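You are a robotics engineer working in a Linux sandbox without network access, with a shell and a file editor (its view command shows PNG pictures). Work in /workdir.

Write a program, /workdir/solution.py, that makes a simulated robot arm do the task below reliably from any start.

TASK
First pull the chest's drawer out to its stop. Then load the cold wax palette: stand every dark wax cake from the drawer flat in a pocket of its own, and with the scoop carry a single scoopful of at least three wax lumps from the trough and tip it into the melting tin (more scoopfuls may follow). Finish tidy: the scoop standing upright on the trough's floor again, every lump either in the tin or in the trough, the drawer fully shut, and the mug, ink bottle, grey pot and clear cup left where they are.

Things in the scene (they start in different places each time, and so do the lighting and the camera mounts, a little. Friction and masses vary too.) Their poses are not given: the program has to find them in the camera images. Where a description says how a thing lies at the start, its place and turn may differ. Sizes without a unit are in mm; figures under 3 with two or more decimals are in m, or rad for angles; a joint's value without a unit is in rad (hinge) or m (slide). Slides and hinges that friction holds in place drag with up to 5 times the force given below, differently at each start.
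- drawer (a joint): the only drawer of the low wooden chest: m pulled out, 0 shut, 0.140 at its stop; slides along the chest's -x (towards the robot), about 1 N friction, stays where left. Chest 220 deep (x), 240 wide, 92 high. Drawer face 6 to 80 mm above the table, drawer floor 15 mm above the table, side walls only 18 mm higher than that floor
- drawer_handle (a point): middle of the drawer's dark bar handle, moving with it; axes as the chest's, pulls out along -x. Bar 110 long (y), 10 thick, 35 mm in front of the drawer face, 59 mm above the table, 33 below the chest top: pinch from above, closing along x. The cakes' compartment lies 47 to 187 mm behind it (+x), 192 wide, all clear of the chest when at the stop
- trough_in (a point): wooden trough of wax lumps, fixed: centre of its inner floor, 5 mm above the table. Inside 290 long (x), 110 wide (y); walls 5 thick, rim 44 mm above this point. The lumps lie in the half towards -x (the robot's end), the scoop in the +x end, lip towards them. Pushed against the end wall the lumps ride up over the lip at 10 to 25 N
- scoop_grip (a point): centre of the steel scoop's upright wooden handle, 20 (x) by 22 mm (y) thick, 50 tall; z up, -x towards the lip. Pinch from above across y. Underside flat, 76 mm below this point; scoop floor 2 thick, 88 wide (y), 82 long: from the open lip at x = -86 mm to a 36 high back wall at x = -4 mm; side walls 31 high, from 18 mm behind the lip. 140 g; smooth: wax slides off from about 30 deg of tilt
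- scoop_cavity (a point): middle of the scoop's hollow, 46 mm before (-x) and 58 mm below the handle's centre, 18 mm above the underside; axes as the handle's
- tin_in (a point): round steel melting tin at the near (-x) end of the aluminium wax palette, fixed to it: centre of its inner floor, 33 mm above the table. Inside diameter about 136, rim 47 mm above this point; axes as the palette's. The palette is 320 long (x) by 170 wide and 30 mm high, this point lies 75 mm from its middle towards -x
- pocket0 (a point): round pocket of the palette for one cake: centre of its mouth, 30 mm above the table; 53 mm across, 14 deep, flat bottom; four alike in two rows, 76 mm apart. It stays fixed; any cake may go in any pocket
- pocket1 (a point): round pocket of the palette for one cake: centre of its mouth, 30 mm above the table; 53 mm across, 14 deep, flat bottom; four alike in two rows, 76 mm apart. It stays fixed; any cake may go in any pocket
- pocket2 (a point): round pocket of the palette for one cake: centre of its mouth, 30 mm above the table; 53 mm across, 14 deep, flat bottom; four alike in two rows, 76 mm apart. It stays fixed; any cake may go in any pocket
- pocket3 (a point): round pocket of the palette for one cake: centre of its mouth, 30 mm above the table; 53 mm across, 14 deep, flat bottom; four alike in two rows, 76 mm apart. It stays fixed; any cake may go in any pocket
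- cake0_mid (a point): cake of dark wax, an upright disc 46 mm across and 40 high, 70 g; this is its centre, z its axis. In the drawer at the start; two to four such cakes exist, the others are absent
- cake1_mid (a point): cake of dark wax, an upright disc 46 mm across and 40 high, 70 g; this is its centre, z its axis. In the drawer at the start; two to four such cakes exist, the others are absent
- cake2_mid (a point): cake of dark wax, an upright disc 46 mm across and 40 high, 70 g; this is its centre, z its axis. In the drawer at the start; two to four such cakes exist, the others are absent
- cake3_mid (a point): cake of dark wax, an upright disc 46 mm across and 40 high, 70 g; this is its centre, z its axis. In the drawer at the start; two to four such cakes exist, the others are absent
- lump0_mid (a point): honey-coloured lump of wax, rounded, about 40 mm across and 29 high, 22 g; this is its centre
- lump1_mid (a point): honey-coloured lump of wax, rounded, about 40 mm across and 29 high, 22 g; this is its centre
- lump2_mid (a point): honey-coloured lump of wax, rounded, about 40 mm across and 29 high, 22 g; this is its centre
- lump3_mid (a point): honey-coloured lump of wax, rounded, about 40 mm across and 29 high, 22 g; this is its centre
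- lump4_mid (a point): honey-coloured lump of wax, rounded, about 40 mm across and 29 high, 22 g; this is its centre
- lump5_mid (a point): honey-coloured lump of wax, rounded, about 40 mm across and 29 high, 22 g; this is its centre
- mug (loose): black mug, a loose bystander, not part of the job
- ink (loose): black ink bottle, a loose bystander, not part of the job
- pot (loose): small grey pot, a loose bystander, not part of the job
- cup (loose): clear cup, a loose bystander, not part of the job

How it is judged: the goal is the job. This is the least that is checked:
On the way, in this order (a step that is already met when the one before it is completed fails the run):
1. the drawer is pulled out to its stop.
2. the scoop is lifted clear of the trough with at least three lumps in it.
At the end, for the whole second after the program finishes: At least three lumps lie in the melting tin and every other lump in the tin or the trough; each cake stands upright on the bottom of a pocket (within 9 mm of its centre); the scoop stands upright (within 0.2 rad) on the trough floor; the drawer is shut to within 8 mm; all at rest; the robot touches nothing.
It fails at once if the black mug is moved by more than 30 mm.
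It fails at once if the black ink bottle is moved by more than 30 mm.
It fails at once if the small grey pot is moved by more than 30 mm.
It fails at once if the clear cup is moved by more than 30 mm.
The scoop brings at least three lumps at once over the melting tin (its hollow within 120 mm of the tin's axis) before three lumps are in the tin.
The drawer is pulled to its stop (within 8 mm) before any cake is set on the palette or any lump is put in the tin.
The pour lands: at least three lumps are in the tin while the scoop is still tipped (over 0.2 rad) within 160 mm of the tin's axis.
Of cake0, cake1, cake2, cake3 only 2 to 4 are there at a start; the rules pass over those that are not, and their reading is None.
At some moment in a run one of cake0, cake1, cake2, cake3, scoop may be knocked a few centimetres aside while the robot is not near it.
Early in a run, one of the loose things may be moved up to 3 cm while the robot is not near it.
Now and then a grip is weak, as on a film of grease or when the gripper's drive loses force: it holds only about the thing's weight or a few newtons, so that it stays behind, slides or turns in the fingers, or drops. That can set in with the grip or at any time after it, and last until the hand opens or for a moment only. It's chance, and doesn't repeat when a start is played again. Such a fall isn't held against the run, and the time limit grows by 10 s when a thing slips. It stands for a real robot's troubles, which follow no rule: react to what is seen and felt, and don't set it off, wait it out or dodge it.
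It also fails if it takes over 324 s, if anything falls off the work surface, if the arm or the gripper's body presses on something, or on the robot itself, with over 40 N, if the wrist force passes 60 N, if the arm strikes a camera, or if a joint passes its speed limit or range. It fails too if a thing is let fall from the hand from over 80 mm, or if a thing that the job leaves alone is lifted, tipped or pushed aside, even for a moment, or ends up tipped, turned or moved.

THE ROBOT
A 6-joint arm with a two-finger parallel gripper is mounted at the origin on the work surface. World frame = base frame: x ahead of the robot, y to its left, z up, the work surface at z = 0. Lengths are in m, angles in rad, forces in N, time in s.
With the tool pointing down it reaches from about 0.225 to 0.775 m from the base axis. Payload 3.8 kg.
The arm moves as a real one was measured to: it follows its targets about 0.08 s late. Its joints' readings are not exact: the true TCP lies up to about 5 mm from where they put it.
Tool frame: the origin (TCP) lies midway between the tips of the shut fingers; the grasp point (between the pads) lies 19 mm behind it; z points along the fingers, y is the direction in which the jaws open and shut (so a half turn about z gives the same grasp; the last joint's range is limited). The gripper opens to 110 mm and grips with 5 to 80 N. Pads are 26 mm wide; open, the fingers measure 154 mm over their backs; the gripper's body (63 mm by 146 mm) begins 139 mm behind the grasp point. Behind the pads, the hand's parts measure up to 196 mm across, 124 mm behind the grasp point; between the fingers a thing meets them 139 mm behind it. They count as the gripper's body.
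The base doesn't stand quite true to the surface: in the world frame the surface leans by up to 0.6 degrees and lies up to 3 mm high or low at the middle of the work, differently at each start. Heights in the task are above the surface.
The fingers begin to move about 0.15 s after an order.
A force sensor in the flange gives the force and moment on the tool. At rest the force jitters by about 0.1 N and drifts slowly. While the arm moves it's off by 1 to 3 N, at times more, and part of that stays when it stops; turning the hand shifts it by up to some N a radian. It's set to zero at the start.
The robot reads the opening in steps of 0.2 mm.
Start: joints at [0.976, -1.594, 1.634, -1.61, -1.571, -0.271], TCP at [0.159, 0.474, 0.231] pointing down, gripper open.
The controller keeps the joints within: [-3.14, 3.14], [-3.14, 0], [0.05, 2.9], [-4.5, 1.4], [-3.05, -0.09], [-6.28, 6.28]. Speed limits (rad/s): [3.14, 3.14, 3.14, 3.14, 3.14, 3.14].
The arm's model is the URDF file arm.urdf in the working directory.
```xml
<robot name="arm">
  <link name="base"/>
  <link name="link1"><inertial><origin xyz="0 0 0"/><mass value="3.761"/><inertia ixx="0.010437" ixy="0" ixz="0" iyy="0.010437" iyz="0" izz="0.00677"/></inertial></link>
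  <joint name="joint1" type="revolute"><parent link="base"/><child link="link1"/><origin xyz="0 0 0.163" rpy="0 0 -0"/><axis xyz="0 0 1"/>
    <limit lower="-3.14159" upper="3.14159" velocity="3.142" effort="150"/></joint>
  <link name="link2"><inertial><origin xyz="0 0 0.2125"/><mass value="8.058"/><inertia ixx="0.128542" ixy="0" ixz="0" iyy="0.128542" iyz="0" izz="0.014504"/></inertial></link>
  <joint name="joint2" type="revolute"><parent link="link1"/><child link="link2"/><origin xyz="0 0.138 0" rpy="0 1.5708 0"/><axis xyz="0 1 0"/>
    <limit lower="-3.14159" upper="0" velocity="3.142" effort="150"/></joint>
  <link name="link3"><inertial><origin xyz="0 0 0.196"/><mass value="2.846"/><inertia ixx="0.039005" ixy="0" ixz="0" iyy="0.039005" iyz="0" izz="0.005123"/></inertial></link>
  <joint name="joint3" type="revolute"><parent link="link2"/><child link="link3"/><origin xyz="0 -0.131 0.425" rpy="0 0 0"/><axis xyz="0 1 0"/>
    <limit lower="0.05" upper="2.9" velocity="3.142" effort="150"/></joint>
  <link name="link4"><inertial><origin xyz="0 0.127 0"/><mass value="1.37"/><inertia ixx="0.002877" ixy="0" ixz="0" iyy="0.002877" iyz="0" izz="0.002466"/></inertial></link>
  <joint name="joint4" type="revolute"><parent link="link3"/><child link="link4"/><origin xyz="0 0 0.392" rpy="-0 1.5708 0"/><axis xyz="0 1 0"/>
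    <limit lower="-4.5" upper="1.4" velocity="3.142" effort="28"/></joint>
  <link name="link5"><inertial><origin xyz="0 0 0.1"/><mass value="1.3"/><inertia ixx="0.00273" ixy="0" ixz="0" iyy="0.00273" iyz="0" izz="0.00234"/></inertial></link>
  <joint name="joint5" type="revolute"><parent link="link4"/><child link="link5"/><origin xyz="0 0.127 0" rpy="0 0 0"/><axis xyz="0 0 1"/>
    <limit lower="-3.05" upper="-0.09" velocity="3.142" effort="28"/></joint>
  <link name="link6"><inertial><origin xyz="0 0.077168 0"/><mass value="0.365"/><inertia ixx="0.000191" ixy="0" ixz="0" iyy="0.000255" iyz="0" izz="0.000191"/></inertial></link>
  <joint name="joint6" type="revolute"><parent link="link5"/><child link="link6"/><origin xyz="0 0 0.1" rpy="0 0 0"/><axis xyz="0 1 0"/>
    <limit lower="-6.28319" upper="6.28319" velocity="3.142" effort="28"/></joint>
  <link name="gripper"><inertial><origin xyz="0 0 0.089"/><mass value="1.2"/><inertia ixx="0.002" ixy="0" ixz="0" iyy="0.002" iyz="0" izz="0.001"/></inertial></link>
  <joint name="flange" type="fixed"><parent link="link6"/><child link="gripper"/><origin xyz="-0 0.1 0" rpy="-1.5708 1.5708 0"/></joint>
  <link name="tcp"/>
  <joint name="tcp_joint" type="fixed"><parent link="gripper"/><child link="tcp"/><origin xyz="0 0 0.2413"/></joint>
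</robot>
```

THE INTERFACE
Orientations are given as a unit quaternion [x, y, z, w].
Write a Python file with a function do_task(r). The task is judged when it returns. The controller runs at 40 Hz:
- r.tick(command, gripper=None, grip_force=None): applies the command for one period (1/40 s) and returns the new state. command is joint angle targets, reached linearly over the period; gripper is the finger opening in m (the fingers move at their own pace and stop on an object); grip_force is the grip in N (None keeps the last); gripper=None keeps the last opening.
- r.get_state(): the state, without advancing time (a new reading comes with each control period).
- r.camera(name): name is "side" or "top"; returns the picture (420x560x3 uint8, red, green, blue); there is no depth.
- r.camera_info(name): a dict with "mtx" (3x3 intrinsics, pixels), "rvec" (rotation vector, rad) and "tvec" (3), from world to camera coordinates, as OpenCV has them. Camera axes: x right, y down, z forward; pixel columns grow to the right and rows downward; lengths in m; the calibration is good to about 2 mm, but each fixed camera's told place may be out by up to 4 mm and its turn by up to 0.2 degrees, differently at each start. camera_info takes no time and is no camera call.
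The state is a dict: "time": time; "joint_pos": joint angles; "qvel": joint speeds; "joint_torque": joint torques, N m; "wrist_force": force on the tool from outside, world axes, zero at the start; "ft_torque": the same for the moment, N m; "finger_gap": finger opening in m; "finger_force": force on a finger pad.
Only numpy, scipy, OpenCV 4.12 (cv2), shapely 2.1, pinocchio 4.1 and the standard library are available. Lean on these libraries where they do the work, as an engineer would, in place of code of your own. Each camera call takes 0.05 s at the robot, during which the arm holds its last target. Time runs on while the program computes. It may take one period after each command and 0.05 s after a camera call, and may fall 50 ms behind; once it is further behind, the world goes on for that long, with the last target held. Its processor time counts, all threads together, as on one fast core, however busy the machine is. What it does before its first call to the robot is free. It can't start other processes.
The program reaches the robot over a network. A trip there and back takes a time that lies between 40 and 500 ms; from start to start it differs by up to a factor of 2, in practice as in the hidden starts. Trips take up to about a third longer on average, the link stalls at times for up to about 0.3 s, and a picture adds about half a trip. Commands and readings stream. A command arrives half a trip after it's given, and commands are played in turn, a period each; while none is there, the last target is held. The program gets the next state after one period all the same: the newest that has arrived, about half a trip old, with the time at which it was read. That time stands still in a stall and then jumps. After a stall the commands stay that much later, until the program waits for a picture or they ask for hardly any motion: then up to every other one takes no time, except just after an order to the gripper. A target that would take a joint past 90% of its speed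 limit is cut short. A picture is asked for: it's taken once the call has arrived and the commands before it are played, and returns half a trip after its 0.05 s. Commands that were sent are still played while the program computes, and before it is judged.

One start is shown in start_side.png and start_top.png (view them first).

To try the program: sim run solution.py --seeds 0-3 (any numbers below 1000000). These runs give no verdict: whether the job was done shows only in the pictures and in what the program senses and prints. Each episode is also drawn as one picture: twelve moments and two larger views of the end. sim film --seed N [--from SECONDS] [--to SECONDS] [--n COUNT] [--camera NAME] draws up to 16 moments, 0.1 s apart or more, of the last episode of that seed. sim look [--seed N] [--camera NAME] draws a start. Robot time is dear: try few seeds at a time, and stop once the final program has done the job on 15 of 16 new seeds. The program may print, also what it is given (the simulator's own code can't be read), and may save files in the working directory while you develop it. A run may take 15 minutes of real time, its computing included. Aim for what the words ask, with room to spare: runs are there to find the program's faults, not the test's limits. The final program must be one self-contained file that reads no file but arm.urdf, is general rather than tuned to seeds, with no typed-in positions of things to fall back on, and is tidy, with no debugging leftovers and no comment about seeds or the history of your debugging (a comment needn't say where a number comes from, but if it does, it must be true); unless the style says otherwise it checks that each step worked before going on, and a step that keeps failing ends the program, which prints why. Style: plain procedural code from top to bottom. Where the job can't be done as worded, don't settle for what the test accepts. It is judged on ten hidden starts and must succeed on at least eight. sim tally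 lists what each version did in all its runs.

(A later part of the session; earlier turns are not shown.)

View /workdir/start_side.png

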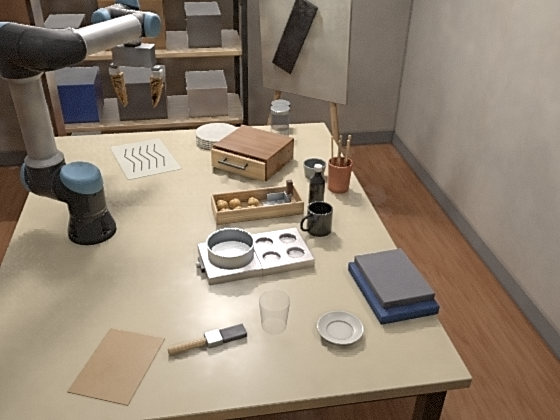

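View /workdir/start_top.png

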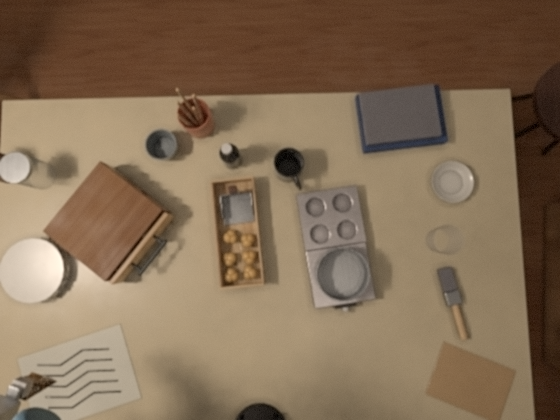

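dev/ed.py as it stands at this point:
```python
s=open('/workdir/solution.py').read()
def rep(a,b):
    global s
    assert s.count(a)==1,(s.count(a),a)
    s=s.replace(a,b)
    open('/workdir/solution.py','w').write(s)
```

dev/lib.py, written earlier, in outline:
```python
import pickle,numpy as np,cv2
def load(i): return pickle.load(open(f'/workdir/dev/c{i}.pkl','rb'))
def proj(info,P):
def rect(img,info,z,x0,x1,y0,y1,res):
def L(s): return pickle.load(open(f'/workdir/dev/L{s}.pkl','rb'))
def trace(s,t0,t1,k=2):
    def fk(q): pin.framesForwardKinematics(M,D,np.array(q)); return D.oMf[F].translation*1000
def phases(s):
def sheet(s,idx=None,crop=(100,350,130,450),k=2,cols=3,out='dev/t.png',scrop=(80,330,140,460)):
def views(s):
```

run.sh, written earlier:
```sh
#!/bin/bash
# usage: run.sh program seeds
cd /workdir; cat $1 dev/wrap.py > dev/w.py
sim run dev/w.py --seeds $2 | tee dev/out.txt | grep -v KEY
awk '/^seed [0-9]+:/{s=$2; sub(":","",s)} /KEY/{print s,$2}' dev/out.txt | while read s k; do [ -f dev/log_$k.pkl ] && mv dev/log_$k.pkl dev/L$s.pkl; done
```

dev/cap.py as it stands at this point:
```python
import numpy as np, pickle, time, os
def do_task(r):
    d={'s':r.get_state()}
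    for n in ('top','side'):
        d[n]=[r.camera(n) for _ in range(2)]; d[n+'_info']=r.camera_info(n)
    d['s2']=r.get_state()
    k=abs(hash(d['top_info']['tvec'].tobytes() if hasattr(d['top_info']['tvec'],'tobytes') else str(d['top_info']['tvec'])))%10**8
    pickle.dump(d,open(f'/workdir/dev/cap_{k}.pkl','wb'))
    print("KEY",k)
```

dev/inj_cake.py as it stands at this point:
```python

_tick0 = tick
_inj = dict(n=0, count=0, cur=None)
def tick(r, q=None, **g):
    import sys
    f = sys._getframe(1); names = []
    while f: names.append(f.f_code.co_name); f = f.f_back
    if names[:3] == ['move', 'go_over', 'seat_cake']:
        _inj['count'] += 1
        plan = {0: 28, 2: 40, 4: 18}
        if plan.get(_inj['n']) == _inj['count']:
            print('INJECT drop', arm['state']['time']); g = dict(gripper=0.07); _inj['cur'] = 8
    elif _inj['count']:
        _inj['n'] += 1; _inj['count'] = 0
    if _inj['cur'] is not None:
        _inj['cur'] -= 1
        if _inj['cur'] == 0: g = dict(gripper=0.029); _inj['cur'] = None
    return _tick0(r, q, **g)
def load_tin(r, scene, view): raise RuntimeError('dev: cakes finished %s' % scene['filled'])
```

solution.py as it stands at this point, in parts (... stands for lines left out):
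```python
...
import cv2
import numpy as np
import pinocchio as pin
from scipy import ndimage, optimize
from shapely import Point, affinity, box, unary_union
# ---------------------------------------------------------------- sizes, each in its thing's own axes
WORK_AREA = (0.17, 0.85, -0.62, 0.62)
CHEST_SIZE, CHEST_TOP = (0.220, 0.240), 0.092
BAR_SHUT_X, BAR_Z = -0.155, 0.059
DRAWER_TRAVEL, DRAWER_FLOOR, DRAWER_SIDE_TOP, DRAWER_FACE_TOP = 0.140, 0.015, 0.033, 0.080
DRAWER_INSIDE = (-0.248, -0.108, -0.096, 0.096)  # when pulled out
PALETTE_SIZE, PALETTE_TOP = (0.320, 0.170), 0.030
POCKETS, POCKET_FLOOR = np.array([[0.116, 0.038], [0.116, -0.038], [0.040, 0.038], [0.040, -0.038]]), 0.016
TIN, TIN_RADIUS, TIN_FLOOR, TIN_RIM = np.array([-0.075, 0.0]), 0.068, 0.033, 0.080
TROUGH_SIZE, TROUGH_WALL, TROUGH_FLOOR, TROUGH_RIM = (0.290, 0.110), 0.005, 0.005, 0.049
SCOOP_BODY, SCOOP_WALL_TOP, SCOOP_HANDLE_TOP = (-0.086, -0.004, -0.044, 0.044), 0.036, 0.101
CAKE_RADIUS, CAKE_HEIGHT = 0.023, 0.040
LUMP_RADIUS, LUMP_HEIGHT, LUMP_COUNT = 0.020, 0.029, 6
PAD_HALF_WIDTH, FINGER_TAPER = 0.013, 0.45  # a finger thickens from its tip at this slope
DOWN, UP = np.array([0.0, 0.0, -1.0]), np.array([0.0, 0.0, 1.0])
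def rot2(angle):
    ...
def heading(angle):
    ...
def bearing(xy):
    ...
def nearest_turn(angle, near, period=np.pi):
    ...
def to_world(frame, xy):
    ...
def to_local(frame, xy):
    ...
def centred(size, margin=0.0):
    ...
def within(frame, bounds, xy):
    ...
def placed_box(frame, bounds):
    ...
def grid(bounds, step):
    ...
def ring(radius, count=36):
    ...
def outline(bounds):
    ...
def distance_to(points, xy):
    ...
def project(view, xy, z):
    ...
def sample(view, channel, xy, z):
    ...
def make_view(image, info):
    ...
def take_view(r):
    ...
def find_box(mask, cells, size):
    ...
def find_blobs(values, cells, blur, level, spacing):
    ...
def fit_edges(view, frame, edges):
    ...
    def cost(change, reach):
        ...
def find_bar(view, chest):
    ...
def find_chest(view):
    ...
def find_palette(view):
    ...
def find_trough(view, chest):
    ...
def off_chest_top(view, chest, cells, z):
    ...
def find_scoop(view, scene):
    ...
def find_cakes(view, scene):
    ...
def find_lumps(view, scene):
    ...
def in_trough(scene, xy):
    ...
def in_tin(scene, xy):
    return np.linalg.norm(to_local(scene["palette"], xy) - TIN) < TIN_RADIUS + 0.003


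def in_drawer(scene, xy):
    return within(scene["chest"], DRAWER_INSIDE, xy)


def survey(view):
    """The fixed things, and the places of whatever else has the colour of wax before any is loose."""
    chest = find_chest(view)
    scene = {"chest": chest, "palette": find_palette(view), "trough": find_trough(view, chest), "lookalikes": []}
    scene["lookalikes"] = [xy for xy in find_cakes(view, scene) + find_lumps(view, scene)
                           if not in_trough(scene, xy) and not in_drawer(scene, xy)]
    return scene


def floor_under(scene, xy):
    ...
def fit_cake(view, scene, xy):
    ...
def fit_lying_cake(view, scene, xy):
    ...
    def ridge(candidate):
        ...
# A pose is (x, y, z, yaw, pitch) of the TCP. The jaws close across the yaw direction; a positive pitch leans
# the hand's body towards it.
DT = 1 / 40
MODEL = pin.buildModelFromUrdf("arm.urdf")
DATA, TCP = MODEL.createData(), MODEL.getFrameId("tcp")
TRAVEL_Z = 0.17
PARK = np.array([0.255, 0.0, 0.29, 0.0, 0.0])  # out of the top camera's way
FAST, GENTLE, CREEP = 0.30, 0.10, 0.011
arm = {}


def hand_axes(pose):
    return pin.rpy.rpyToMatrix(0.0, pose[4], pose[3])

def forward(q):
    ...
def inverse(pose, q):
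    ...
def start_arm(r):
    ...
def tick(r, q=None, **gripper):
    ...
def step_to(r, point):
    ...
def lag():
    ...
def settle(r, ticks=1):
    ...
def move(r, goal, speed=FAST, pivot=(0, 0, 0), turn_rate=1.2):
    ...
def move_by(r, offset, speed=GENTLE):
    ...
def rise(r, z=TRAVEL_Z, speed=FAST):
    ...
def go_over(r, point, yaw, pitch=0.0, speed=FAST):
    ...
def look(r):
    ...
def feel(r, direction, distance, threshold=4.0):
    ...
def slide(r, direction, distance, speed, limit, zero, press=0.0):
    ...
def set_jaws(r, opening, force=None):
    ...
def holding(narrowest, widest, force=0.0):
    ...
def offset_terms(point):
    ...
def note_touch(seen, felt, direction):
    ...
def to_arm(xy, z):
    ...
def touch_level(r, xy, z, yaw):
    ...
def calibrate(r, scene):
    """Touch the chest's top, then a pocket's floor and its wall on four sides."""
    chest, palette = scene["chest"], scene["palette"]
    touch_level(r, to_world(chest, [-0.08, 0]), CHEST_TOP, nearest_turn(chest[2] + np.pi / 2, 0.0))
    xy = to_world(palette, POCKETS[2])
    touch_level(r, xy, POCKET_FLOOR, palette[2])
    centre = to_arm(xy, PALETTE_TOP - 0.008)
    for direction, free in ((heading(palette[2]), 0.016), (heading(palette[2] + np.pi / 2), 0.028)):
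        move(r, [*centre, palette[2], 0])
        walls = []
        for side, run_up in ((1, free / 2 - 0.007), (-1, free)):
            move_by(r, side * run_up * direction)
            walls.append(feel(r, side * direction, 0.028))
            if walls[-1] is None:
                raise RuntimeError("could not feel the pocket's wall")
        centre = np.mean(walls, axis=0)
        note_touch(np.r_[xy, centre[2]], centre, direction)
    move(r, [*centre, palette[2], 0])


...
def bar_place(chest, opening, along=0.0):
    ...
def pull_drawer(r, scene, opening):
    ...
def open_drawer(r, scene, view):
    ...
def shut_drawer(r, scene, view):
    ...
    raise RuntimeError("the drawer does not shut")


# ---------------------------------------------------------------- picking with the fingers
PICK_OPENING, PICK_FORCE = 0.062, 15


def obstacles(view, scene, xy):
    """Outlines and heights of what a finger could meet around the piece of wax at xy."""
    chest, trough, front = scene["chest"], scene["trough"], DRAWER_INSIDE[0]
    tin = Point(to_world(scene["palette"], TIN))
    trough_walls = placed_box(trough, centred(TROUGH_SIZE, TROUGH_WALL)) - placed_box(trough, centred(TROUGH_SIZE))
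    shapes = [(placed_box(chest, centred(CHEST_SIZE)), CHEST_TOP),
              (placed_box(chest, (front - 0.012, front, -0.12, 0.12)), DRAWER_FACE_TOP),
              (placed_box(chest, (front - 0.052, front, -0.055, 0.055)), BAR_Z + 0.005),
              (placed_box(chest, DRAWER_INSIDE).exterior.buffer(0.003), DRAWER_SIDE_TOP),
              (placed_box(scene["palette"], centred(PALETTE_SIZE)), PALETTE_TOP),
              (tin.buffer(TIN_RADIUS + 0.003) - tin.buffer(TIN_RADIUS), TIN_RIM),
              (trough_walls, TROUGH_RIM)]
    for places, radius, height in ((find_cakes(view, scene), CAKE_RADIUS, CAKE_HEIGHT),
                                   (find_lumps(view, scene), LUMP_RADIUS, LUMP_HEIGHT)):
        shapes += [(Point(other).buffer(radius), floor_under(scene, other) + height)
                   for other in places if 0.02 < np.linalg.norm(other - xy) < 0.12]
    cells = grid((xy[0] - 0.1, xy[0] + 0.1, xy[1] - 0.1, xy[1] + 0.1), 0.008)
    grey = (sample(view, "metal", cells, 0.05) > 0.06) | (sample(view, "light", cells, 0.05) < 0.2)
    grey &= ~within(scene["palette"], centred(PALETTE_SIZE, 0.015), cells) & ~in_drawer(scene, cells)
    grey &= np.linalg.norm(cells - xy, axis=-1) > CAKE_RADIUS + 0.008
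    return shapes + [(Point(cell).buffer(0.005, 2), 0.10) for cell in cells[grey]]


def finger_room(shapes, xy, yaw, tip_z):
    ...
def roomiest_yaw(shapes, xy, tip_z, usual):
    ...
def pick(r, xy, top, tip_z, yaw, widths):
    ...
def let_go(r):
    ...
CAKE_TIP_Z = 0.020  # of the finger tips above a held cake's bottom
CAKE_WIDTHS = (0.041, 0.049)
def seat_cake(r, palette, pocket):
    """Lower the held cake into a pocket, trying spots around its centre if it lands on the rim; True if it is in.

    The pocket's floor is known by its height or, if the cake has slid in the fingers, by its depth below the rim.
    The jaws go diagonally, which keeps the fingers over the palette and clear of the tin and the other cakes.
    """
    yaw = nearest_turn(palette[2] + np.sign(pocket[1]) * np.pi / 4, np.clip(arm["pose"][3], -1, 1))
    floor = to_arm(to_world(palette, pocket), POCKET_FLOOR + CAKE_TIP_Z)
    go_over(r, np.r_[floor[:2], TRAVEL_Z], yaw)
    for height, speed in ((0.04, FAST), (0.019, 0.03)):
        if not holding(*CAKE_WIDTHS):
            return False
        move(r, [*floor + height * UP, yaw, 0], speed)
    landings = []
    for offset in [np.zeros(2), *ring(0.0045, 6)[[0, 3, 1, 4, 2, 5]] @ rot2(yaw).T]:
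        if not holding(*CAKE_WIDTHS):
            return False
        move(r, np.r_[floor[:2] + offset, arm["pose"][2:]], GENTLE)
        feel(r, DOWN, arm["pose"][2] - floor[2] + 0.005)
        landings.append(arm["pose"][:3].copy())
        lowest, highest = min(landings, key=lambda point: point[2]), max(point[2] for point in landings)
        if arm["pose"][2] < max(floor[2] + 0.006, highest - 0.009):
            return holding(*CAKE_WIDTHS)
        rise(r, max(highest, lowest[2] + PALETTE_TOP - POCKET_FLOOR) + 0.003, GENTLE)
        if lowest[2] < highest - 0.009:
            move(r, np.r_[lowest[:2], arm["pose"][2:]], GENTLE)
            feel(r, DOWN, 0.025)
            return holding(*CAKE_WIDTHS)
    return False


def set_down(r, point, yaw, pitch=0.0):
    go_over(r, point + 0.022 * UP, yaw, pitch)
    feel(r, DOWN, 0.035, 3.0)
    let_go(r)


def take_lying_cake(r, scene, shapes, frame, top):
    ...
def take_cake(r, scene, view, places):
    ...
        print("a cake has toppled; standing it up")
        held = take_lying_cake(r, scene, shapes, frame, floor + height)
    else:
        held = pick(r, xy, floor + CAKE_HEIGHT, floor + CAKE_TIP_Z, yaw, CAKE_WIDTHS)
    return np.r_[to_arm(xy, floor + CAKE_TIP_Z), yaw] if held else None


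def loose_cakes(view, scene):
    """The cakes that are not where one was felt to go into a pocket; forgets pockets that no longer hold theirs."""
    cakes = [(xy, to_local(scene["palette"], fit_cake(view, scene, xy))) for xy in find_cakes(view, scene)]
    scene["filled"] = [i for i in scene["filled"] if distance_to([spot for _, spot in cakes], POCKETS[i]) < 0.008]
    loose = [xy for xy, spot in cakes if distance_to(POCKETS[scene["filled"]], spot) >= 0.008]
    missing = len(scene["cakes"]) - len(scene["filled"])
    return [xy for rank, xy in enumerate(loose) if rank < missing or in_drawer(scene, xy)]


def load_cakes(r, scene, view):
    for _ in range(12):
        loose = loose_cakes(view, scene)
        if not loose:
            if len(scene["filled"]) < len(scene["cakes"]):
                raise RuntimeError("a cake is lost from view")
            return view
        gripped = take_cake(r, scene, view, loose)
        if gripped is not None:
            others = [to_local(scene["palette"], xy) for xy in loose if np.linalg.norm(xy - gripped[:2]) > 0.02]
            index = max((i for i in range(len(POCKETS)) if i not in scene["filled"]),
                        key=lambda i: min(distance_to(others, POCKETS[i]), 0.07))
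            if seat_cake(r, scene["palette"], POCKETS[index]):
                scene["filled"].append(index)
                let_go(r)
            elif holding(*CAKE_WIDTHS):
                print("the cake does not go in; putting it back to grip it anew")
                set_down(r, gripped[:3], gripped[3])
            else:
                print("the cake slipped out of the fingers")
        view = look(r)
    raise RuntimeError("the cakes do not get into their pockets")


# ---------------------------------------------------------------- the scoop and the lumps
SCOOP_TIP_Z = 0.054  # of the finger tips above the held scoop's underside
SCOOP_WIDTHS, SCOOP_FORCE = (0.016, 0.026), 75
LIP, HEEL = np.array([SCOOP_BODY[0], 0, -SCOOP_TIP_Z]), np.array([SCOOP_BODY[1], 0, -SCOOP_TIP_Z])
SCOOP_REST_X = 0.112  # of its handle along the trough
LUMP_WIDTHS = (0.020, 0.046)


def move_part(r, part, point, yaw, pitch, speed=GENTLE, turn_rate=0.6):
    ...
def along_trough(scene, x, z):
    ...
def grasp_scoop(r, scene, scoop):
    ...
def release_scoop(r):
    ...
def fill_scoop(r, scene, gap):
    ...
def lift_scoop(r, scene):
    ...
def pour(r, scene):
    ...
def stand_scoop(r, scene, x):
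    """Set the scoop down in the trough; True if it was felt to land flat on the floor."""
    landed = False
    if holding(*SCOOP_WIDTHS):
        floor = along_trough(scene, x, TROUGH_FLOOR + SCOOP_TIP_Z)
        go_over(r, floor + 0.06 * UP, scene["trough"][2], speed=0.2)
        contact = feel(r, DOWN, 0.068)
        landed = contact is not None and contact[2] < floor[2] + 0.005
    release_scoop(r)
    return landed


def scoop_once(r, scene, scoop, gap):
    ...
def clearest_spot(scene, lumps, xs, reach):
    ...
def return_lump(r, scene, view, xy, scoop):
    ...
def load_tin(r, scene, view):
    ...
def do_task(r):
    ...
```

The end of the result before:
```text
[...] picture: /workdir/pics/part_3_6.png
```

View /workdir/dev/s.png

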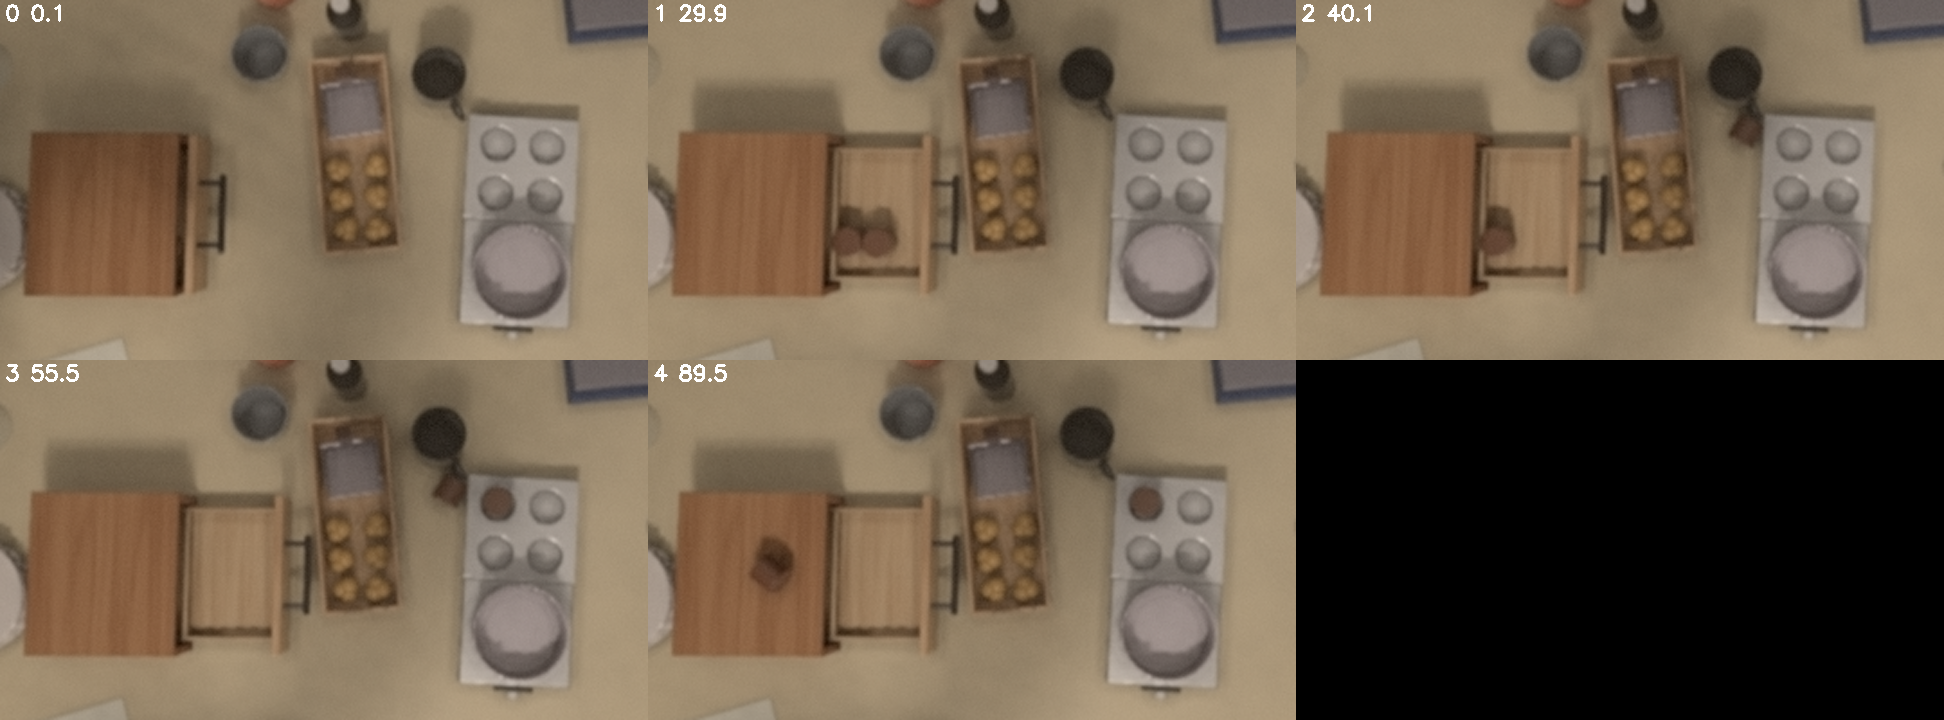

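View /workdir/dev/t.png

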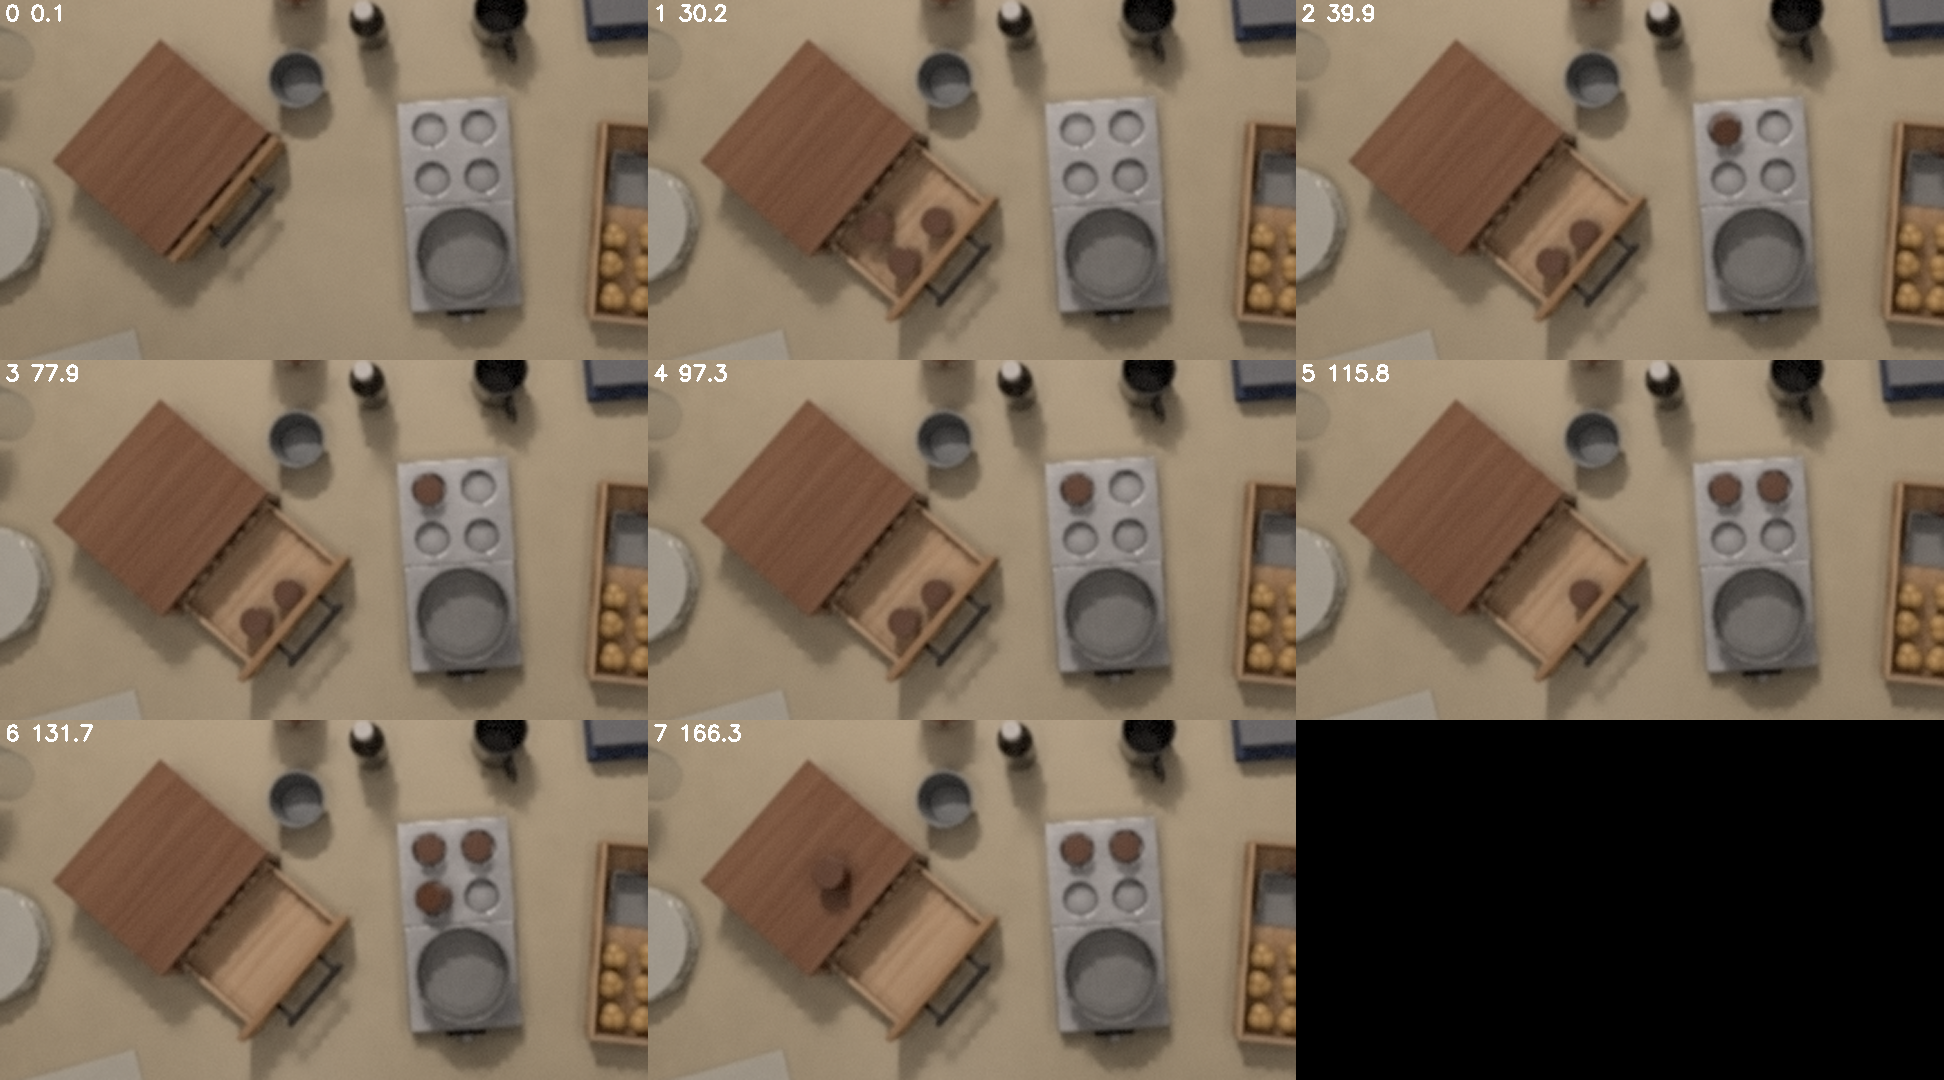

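```bash
cd /workdir; python3 - <<'E'
import sys; sys.path.insert(0,'dev')
import ed
from ed import rep
s=ed.s
a=s.index("def set_down"); b=s.index("def loose_cakes")
rep(s[a:b],'''def set_aside(r, scene, pitch=0.0):
    """Put the held cake down on the clear spot of the table; pitched by 1 rad, a lying cake drops onto its face."""
    yaw = bearing(scene["clear"]) - np.pi / 2
    go_over(r, to_arm(scene["clear"], 0.055), yaw if pitch else nearest_turn(yaw, arm["pose"][3]), pitch, CARRY)
    feel(r, DOWN, 0.05, 3.0)
    let_go(r)


def choose_cake(view, scene, places):
    """The cake to take next: one on the clear spot, else the one with the most room for the fingers."""
    cakes = []
    for rough in places:
        xy = fit_cake(view, scene, rough)
        floor, shapes = floor_under(scene, xy), obstacles(view, scene, xy)
        room, yaw = roomiest_yaw(shapes, xy, floor + CAKE_TIP_Z, scene["chest"][2])
        cakes.append({"rough": rough, "xy": xy, "floor": floor, "shapes": shapes, "room": room, "yaw": yaw})
    return max(cakes, key=lambda cake: (np.linalg.norm(cake["xy"] - scene["clear"]) < 0.08, cake["room"]))


def stands_upright(r, scene, view, cake):
    """Tell by a touch on its top whether a cake stands upright. If not, move it to the clear spot, tipping it up."""
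    frame = fit_lying_cake(view, scene, cake["rough"])
    tick(r, gripper=0.0)
    go_over(r, to_arm(frame[:2], cake["floor"] + 0.075), nearest_turn(frame[2] + np.pi / 2, 0.5))
    feel(r, DOWN, 0.055, 2.5)
    top = arm["pose"][2] - to_arm(frame[:2], 0.0)[2]
    move_by(r, 0.02 * UP)
    if abs(top - cake["floor"] - CAKE_HEIGHT) < 0.003:
        return True
    print("a cake has toppled; standing it up")
    tip_z = max(top - CAKE_RADIUS - 0.008, max(cake["floor"], PALETTE_TOP * (cake["floor"] == POCKET_FLOOR)) + 0.003)
    yaw = max(frame[2] + np.array([0, np.pi / 2]), key=lambda yaw: min(finger_room(cake["shapes"], frame[:2], yaw, tip_z), 0))
    if scene["axis_doubtful"]:
        yaw += np.pi / 2
    if pick(r, frame[:2], top, tip_z, nearest_turn(yaw, 0.0), (CAKE_HEIGHT - 0.006, 0.060)):
        lay_flat = abs(top - cake["floor"] - 2 * CAKE_RADIUS) < 0.003
        across_curve = holding(*CAKE_WIDTHS)
        scene["axis_doubtful"] = yaw == frame[2] and not across_curve and np.linalg.norm(frame[:2] - scene["clear"]) < 0.08
        set_aside(r, scene, 1.0 if lay_flat and across_curve else 0.0)
    return False


''')
s=ed.s
a=s.index("def load_cakes"); b=s.index("# ---------------------------------------------------------------- the scoop and")
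rep(s[a:b],'''def load_cakes(r, scene, view):
    """Bring the loose cakes into pockets; one that has moved since the drawer was opened may have toppled."""
    for _ in range(14):
        loose = loose_cakes(view, scene)
        if not loose:
            if len(scene["filled"]) < len(scene["cakes"]):
                raise RuntimeError("a cake is lost from view")
            return view
        cake = choose_cake(view, scene, loose)
        upright = distance_to(scene["cakes"], cake["rough"]) < 0.01 or stands_upright(r, scene, view, cake)
        if upright and pick(r, cake["xy"], cake["floor"] + CAKE_HEIGHT, cake["floor"] + CAKE_TIP_Z, cake["yaw"], CAKE_WIDTHS):
            others = [to_local(scene["palette"], xy) for xy in loose if xy is not cake["rough"]]
            index = max((i for i in range(len(POCKETS)) if i not in scene["filled"]),
                        key=lambda i: min(distance_to(others, POCKETS[i]), 0.07))
            if seat_cake(r, scene["palette"], POCKETS[index]):
                scene["filled"].append(index)
                let_go(r)
            elif holding(*CAKE_WIDTHS):
                print("the cake does not go in; setting it aside to grip it anew")
                set_aside(r, scene)
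            else:
                print("the cake slipped out of the fingers")
        view = look(r)
    raise RuntimeError("the cakes do not get into their pockets")


''')
# flat-face grips: the set-aside turns the cake to a known direction instead of keeping a doubt flag
rep('''    if scene["axis_doubtful"]:
        yaw += np.pi / 2
    if pick(r, frame[:2], top, tip_z, nearest_turn(yaw, 0.0), (CAKE_HEIGHT - 0.006, 0.060)):
        lay_flat = abs(top - cake["floor"] - 2 * CAKE_RADIUS) < 0.003
        across_curve = holding(*CAKE_WIDTHS)
        scene["axis_doubtful"] = yaw == frame[2] and not across_curve and np.linalg.norm(frame[:2] - scene["clear"]) < 0.08
        set_aside(r, scene, 1.0 if lay_flat and across_curve else 0.0)
    return False
''','''    if pick(r, frame[:2], top, tip_z, nearest_turn(yaw, 0.0), (CAKE_HEIGHT - 0.006, PICK_OPENING - 0.002)):
        lay_level = abs(top - cake["floor"] - 2 * CAKE_RADIUS) < 0.003
        set_aside(r, scene, 1.0 if lay_level and holding(*CAKE_WIDTHS) else 0.0)
    return False
''')
rep("np.array([[0.116, 0.038], [0.116, -0.038], [0.040, 0.038], [0.040, -0.038]])","np.array([[0.040, 0.038], [0.040, -0.038], [0.116, 0.038], [0.116, -0.038]])")
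rep("xy = to_world(palette, POCKETS[2])","xy = to_world(palette, POCKETS[0])")
rep("FAST, GENTLE, CREEP = 0.30, 0.10, 0.011","FAST, CARRY, GENTLE, CREEP = 0.30, 0.20, 0.10, 0.011")
rep("    go_over(r, np.r_[floor[:2], TRAVEL_Z], yaw)\n    for height, speed in ((0.04, FAST)","    go_over(r, np.r_[floor[:2], TRAVEL_Z], yaw, speed=CARRY)\n    for height, speed in ((0.04, CARRY)")
rep('scene["trough"][2], speed=0.2)','scene["trough"][2], speed=CARRY)')
rep('''    """The fixed things, and the places of whatever else has the colour of wax before any is loose."""''','''    """The fixed things, a clear spot near the robot, and whatever has the colour of wax before any is loose."""''')
rep('''                           if not in_trough(scene, xy) and not in_drawer(scene, xy)]
''','''                           if not in_trough(scene, xy) and not in_drawer(scene, xy)]
    taken = unary_union([shape for shape, _ in fixed_shapes(scene)])
    scene["clear"] = max((0.28 * heading(angle)[:2] for angle in np.arange(-0.5, 0.35, 0.05)),
                         key=lambda xy: taken.distance(Point(xy)))
''')
s=ed.s
a=s.index("def obstacles"); b=s.index("    for places, radius, height in")
fixed=s[a:b]
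rep(fixed,'''def obstacles(view, scene, xy):
    """Outlines and heights of what a finger could meet around the piece of wax at xy."""
    shapes = fixed_shapes(scene)
''')
fixed=fixed.replace("def obstacles(view, scene, xy)","def fixed_shapes(scene)").replace("of what a finger could meet around the piece of wax at xy","of the fixed things, with the drawer pulled out").replace("    shapes = [(","    return [(").replace("\n              (","\n            (")
rep("def survey(view):",fixed+"\n\ndef survey(view):")
rep('''    """Touch the chest's top, then a pocket's floor and its wall on four sides."""''','''    """Touch the chest's top and the table, then a pocket's floor and its wall on four sides."""''')
rep('''    xy = to_world(palette, POCKETS[0])
''','''    touch_level(r, scene["clear"], 0.0, palette[2])
    xy = to_world(palette, POCKETS[0])
''')
E
python3 - <<'E'
import sys;sys.path.insert(0,'/workdir/dev');sys.path.insert(0,'/workdir')
import os; os.chdir('/workdir')
from lib import *
from solution import *
for i in range(24):
    d=load(i); sc=survey(make_view(np.mean(d['top'],0),d['top_info'])); print(sc['clear'].round(2), round(unary_union([s for s,_ in fixed_shapes(sc)]).distance(Point(sc['clear'])),3),end=' ')
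E
sed -i 's/plan = {0: 28, 2: 40, 4: 18}/plan = {0: 50, 2: 62, 5: 42}/' dev/inj_cake.py; cat solution.py dev/inj_cake.py > dev/a.py; dev/run.sh dev/a.py 6,7,8
```

```text
[ 0.25 -0.13] 0.171 [ 0.27 -0.08] 0.131 [ 0.25 -0.13] 0.104 [ 0.27 -0.08] 0.133 [ 0.25 -0.13] 0.094 [ 0.25 -0.12] 0.135 [ 0.28 -0.  ] 0.146 [0.28 0.04] 0.103 [ 0.28 -0.03] 0.171 [ 0.27 -0.08] 0.148 [ 0.27 -0.08] 0.161 [0.28 0.04] 0.146 [ 0.25 -0.12] 0.193 [ 0.26 -0.1 ] 0.165 [ 0.25 -0.13] 0.122 [0.27 0.06] 0.168 [ 0.25 -0.13] 0.137 [0.27 0.07] 0.154 [ 0.26 -0.11] 0.174 [ 0.25 -0.12] 0.16 [ 0.26 -0.1 ] 0.143 [ 0.27 -0.07] 0.14 [ 0.25 -0.12] 0.167 [0.27 0.08] 0.124 seed 6: ran (124.14 s, 1.38 s of it while the program computed)
  peaks (forces smoothed over 0.04 s; joint_speed as a share of its limit): {'wrist_N': 20.15, 'joint_speed': 0.71}
  printed:
    the drawer is open and holds 2 cakes
    INJECT drop 42.2583
    the cake slipped out of the fingers
    a cake has toppled; standing it up
    INJECT drop 99.975
    the cake slipped out of the fingers
    stopped: dev: cakes finished [0, 1]
seed 7: ran (161.73 s, 1.87 s of it while the program computed)
  peaks (forces smoothed over 0.04 s; joint_speed as a share of its limit): {'wrist_N': 24.67, 'joint_speed': 0.7}
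  printed:
    the drawer is open and holds 3 cakes
    INJECT drop 43.2917
    the cake slipped out of the fingers
    INJECT drop 74.4667
    the cake slipped out of the fingers
    a cake has toppled; standing it up
    a cake has toppled; standing it up
    stopped: dev: cakes finished [0, 2, 1]
seed 8: ran (194.22 s, 2.22 s of it while the program computed)
  peaks (forces smoothed over 0.04 s; joint_speed as a share of its limit): {'wrist_N': 22.29, 'joint_speed': 0.7}
  printed:
    the drawer is open and holds 3 cakes
    INJECT drop 43.0083
    the cake slipped out of the fingers
    no firm grip
    INJECT drop 78.4667
    the cake slipped out of the fingers
    a cake has toppled; standing it up
    a cake has toppled; standing it up
    a cake has toppled; standing it up
    stopped: dev: cakes finished [0, 1, 2]
seed 6 drawn, picture: /workdir/pics/film_44_6.png
seed 7 drawn, picture: /workdir/pics/film_44_7.png
seed 8 drawn, picture: /workdir/pics/film_44_8.png
3 run
```

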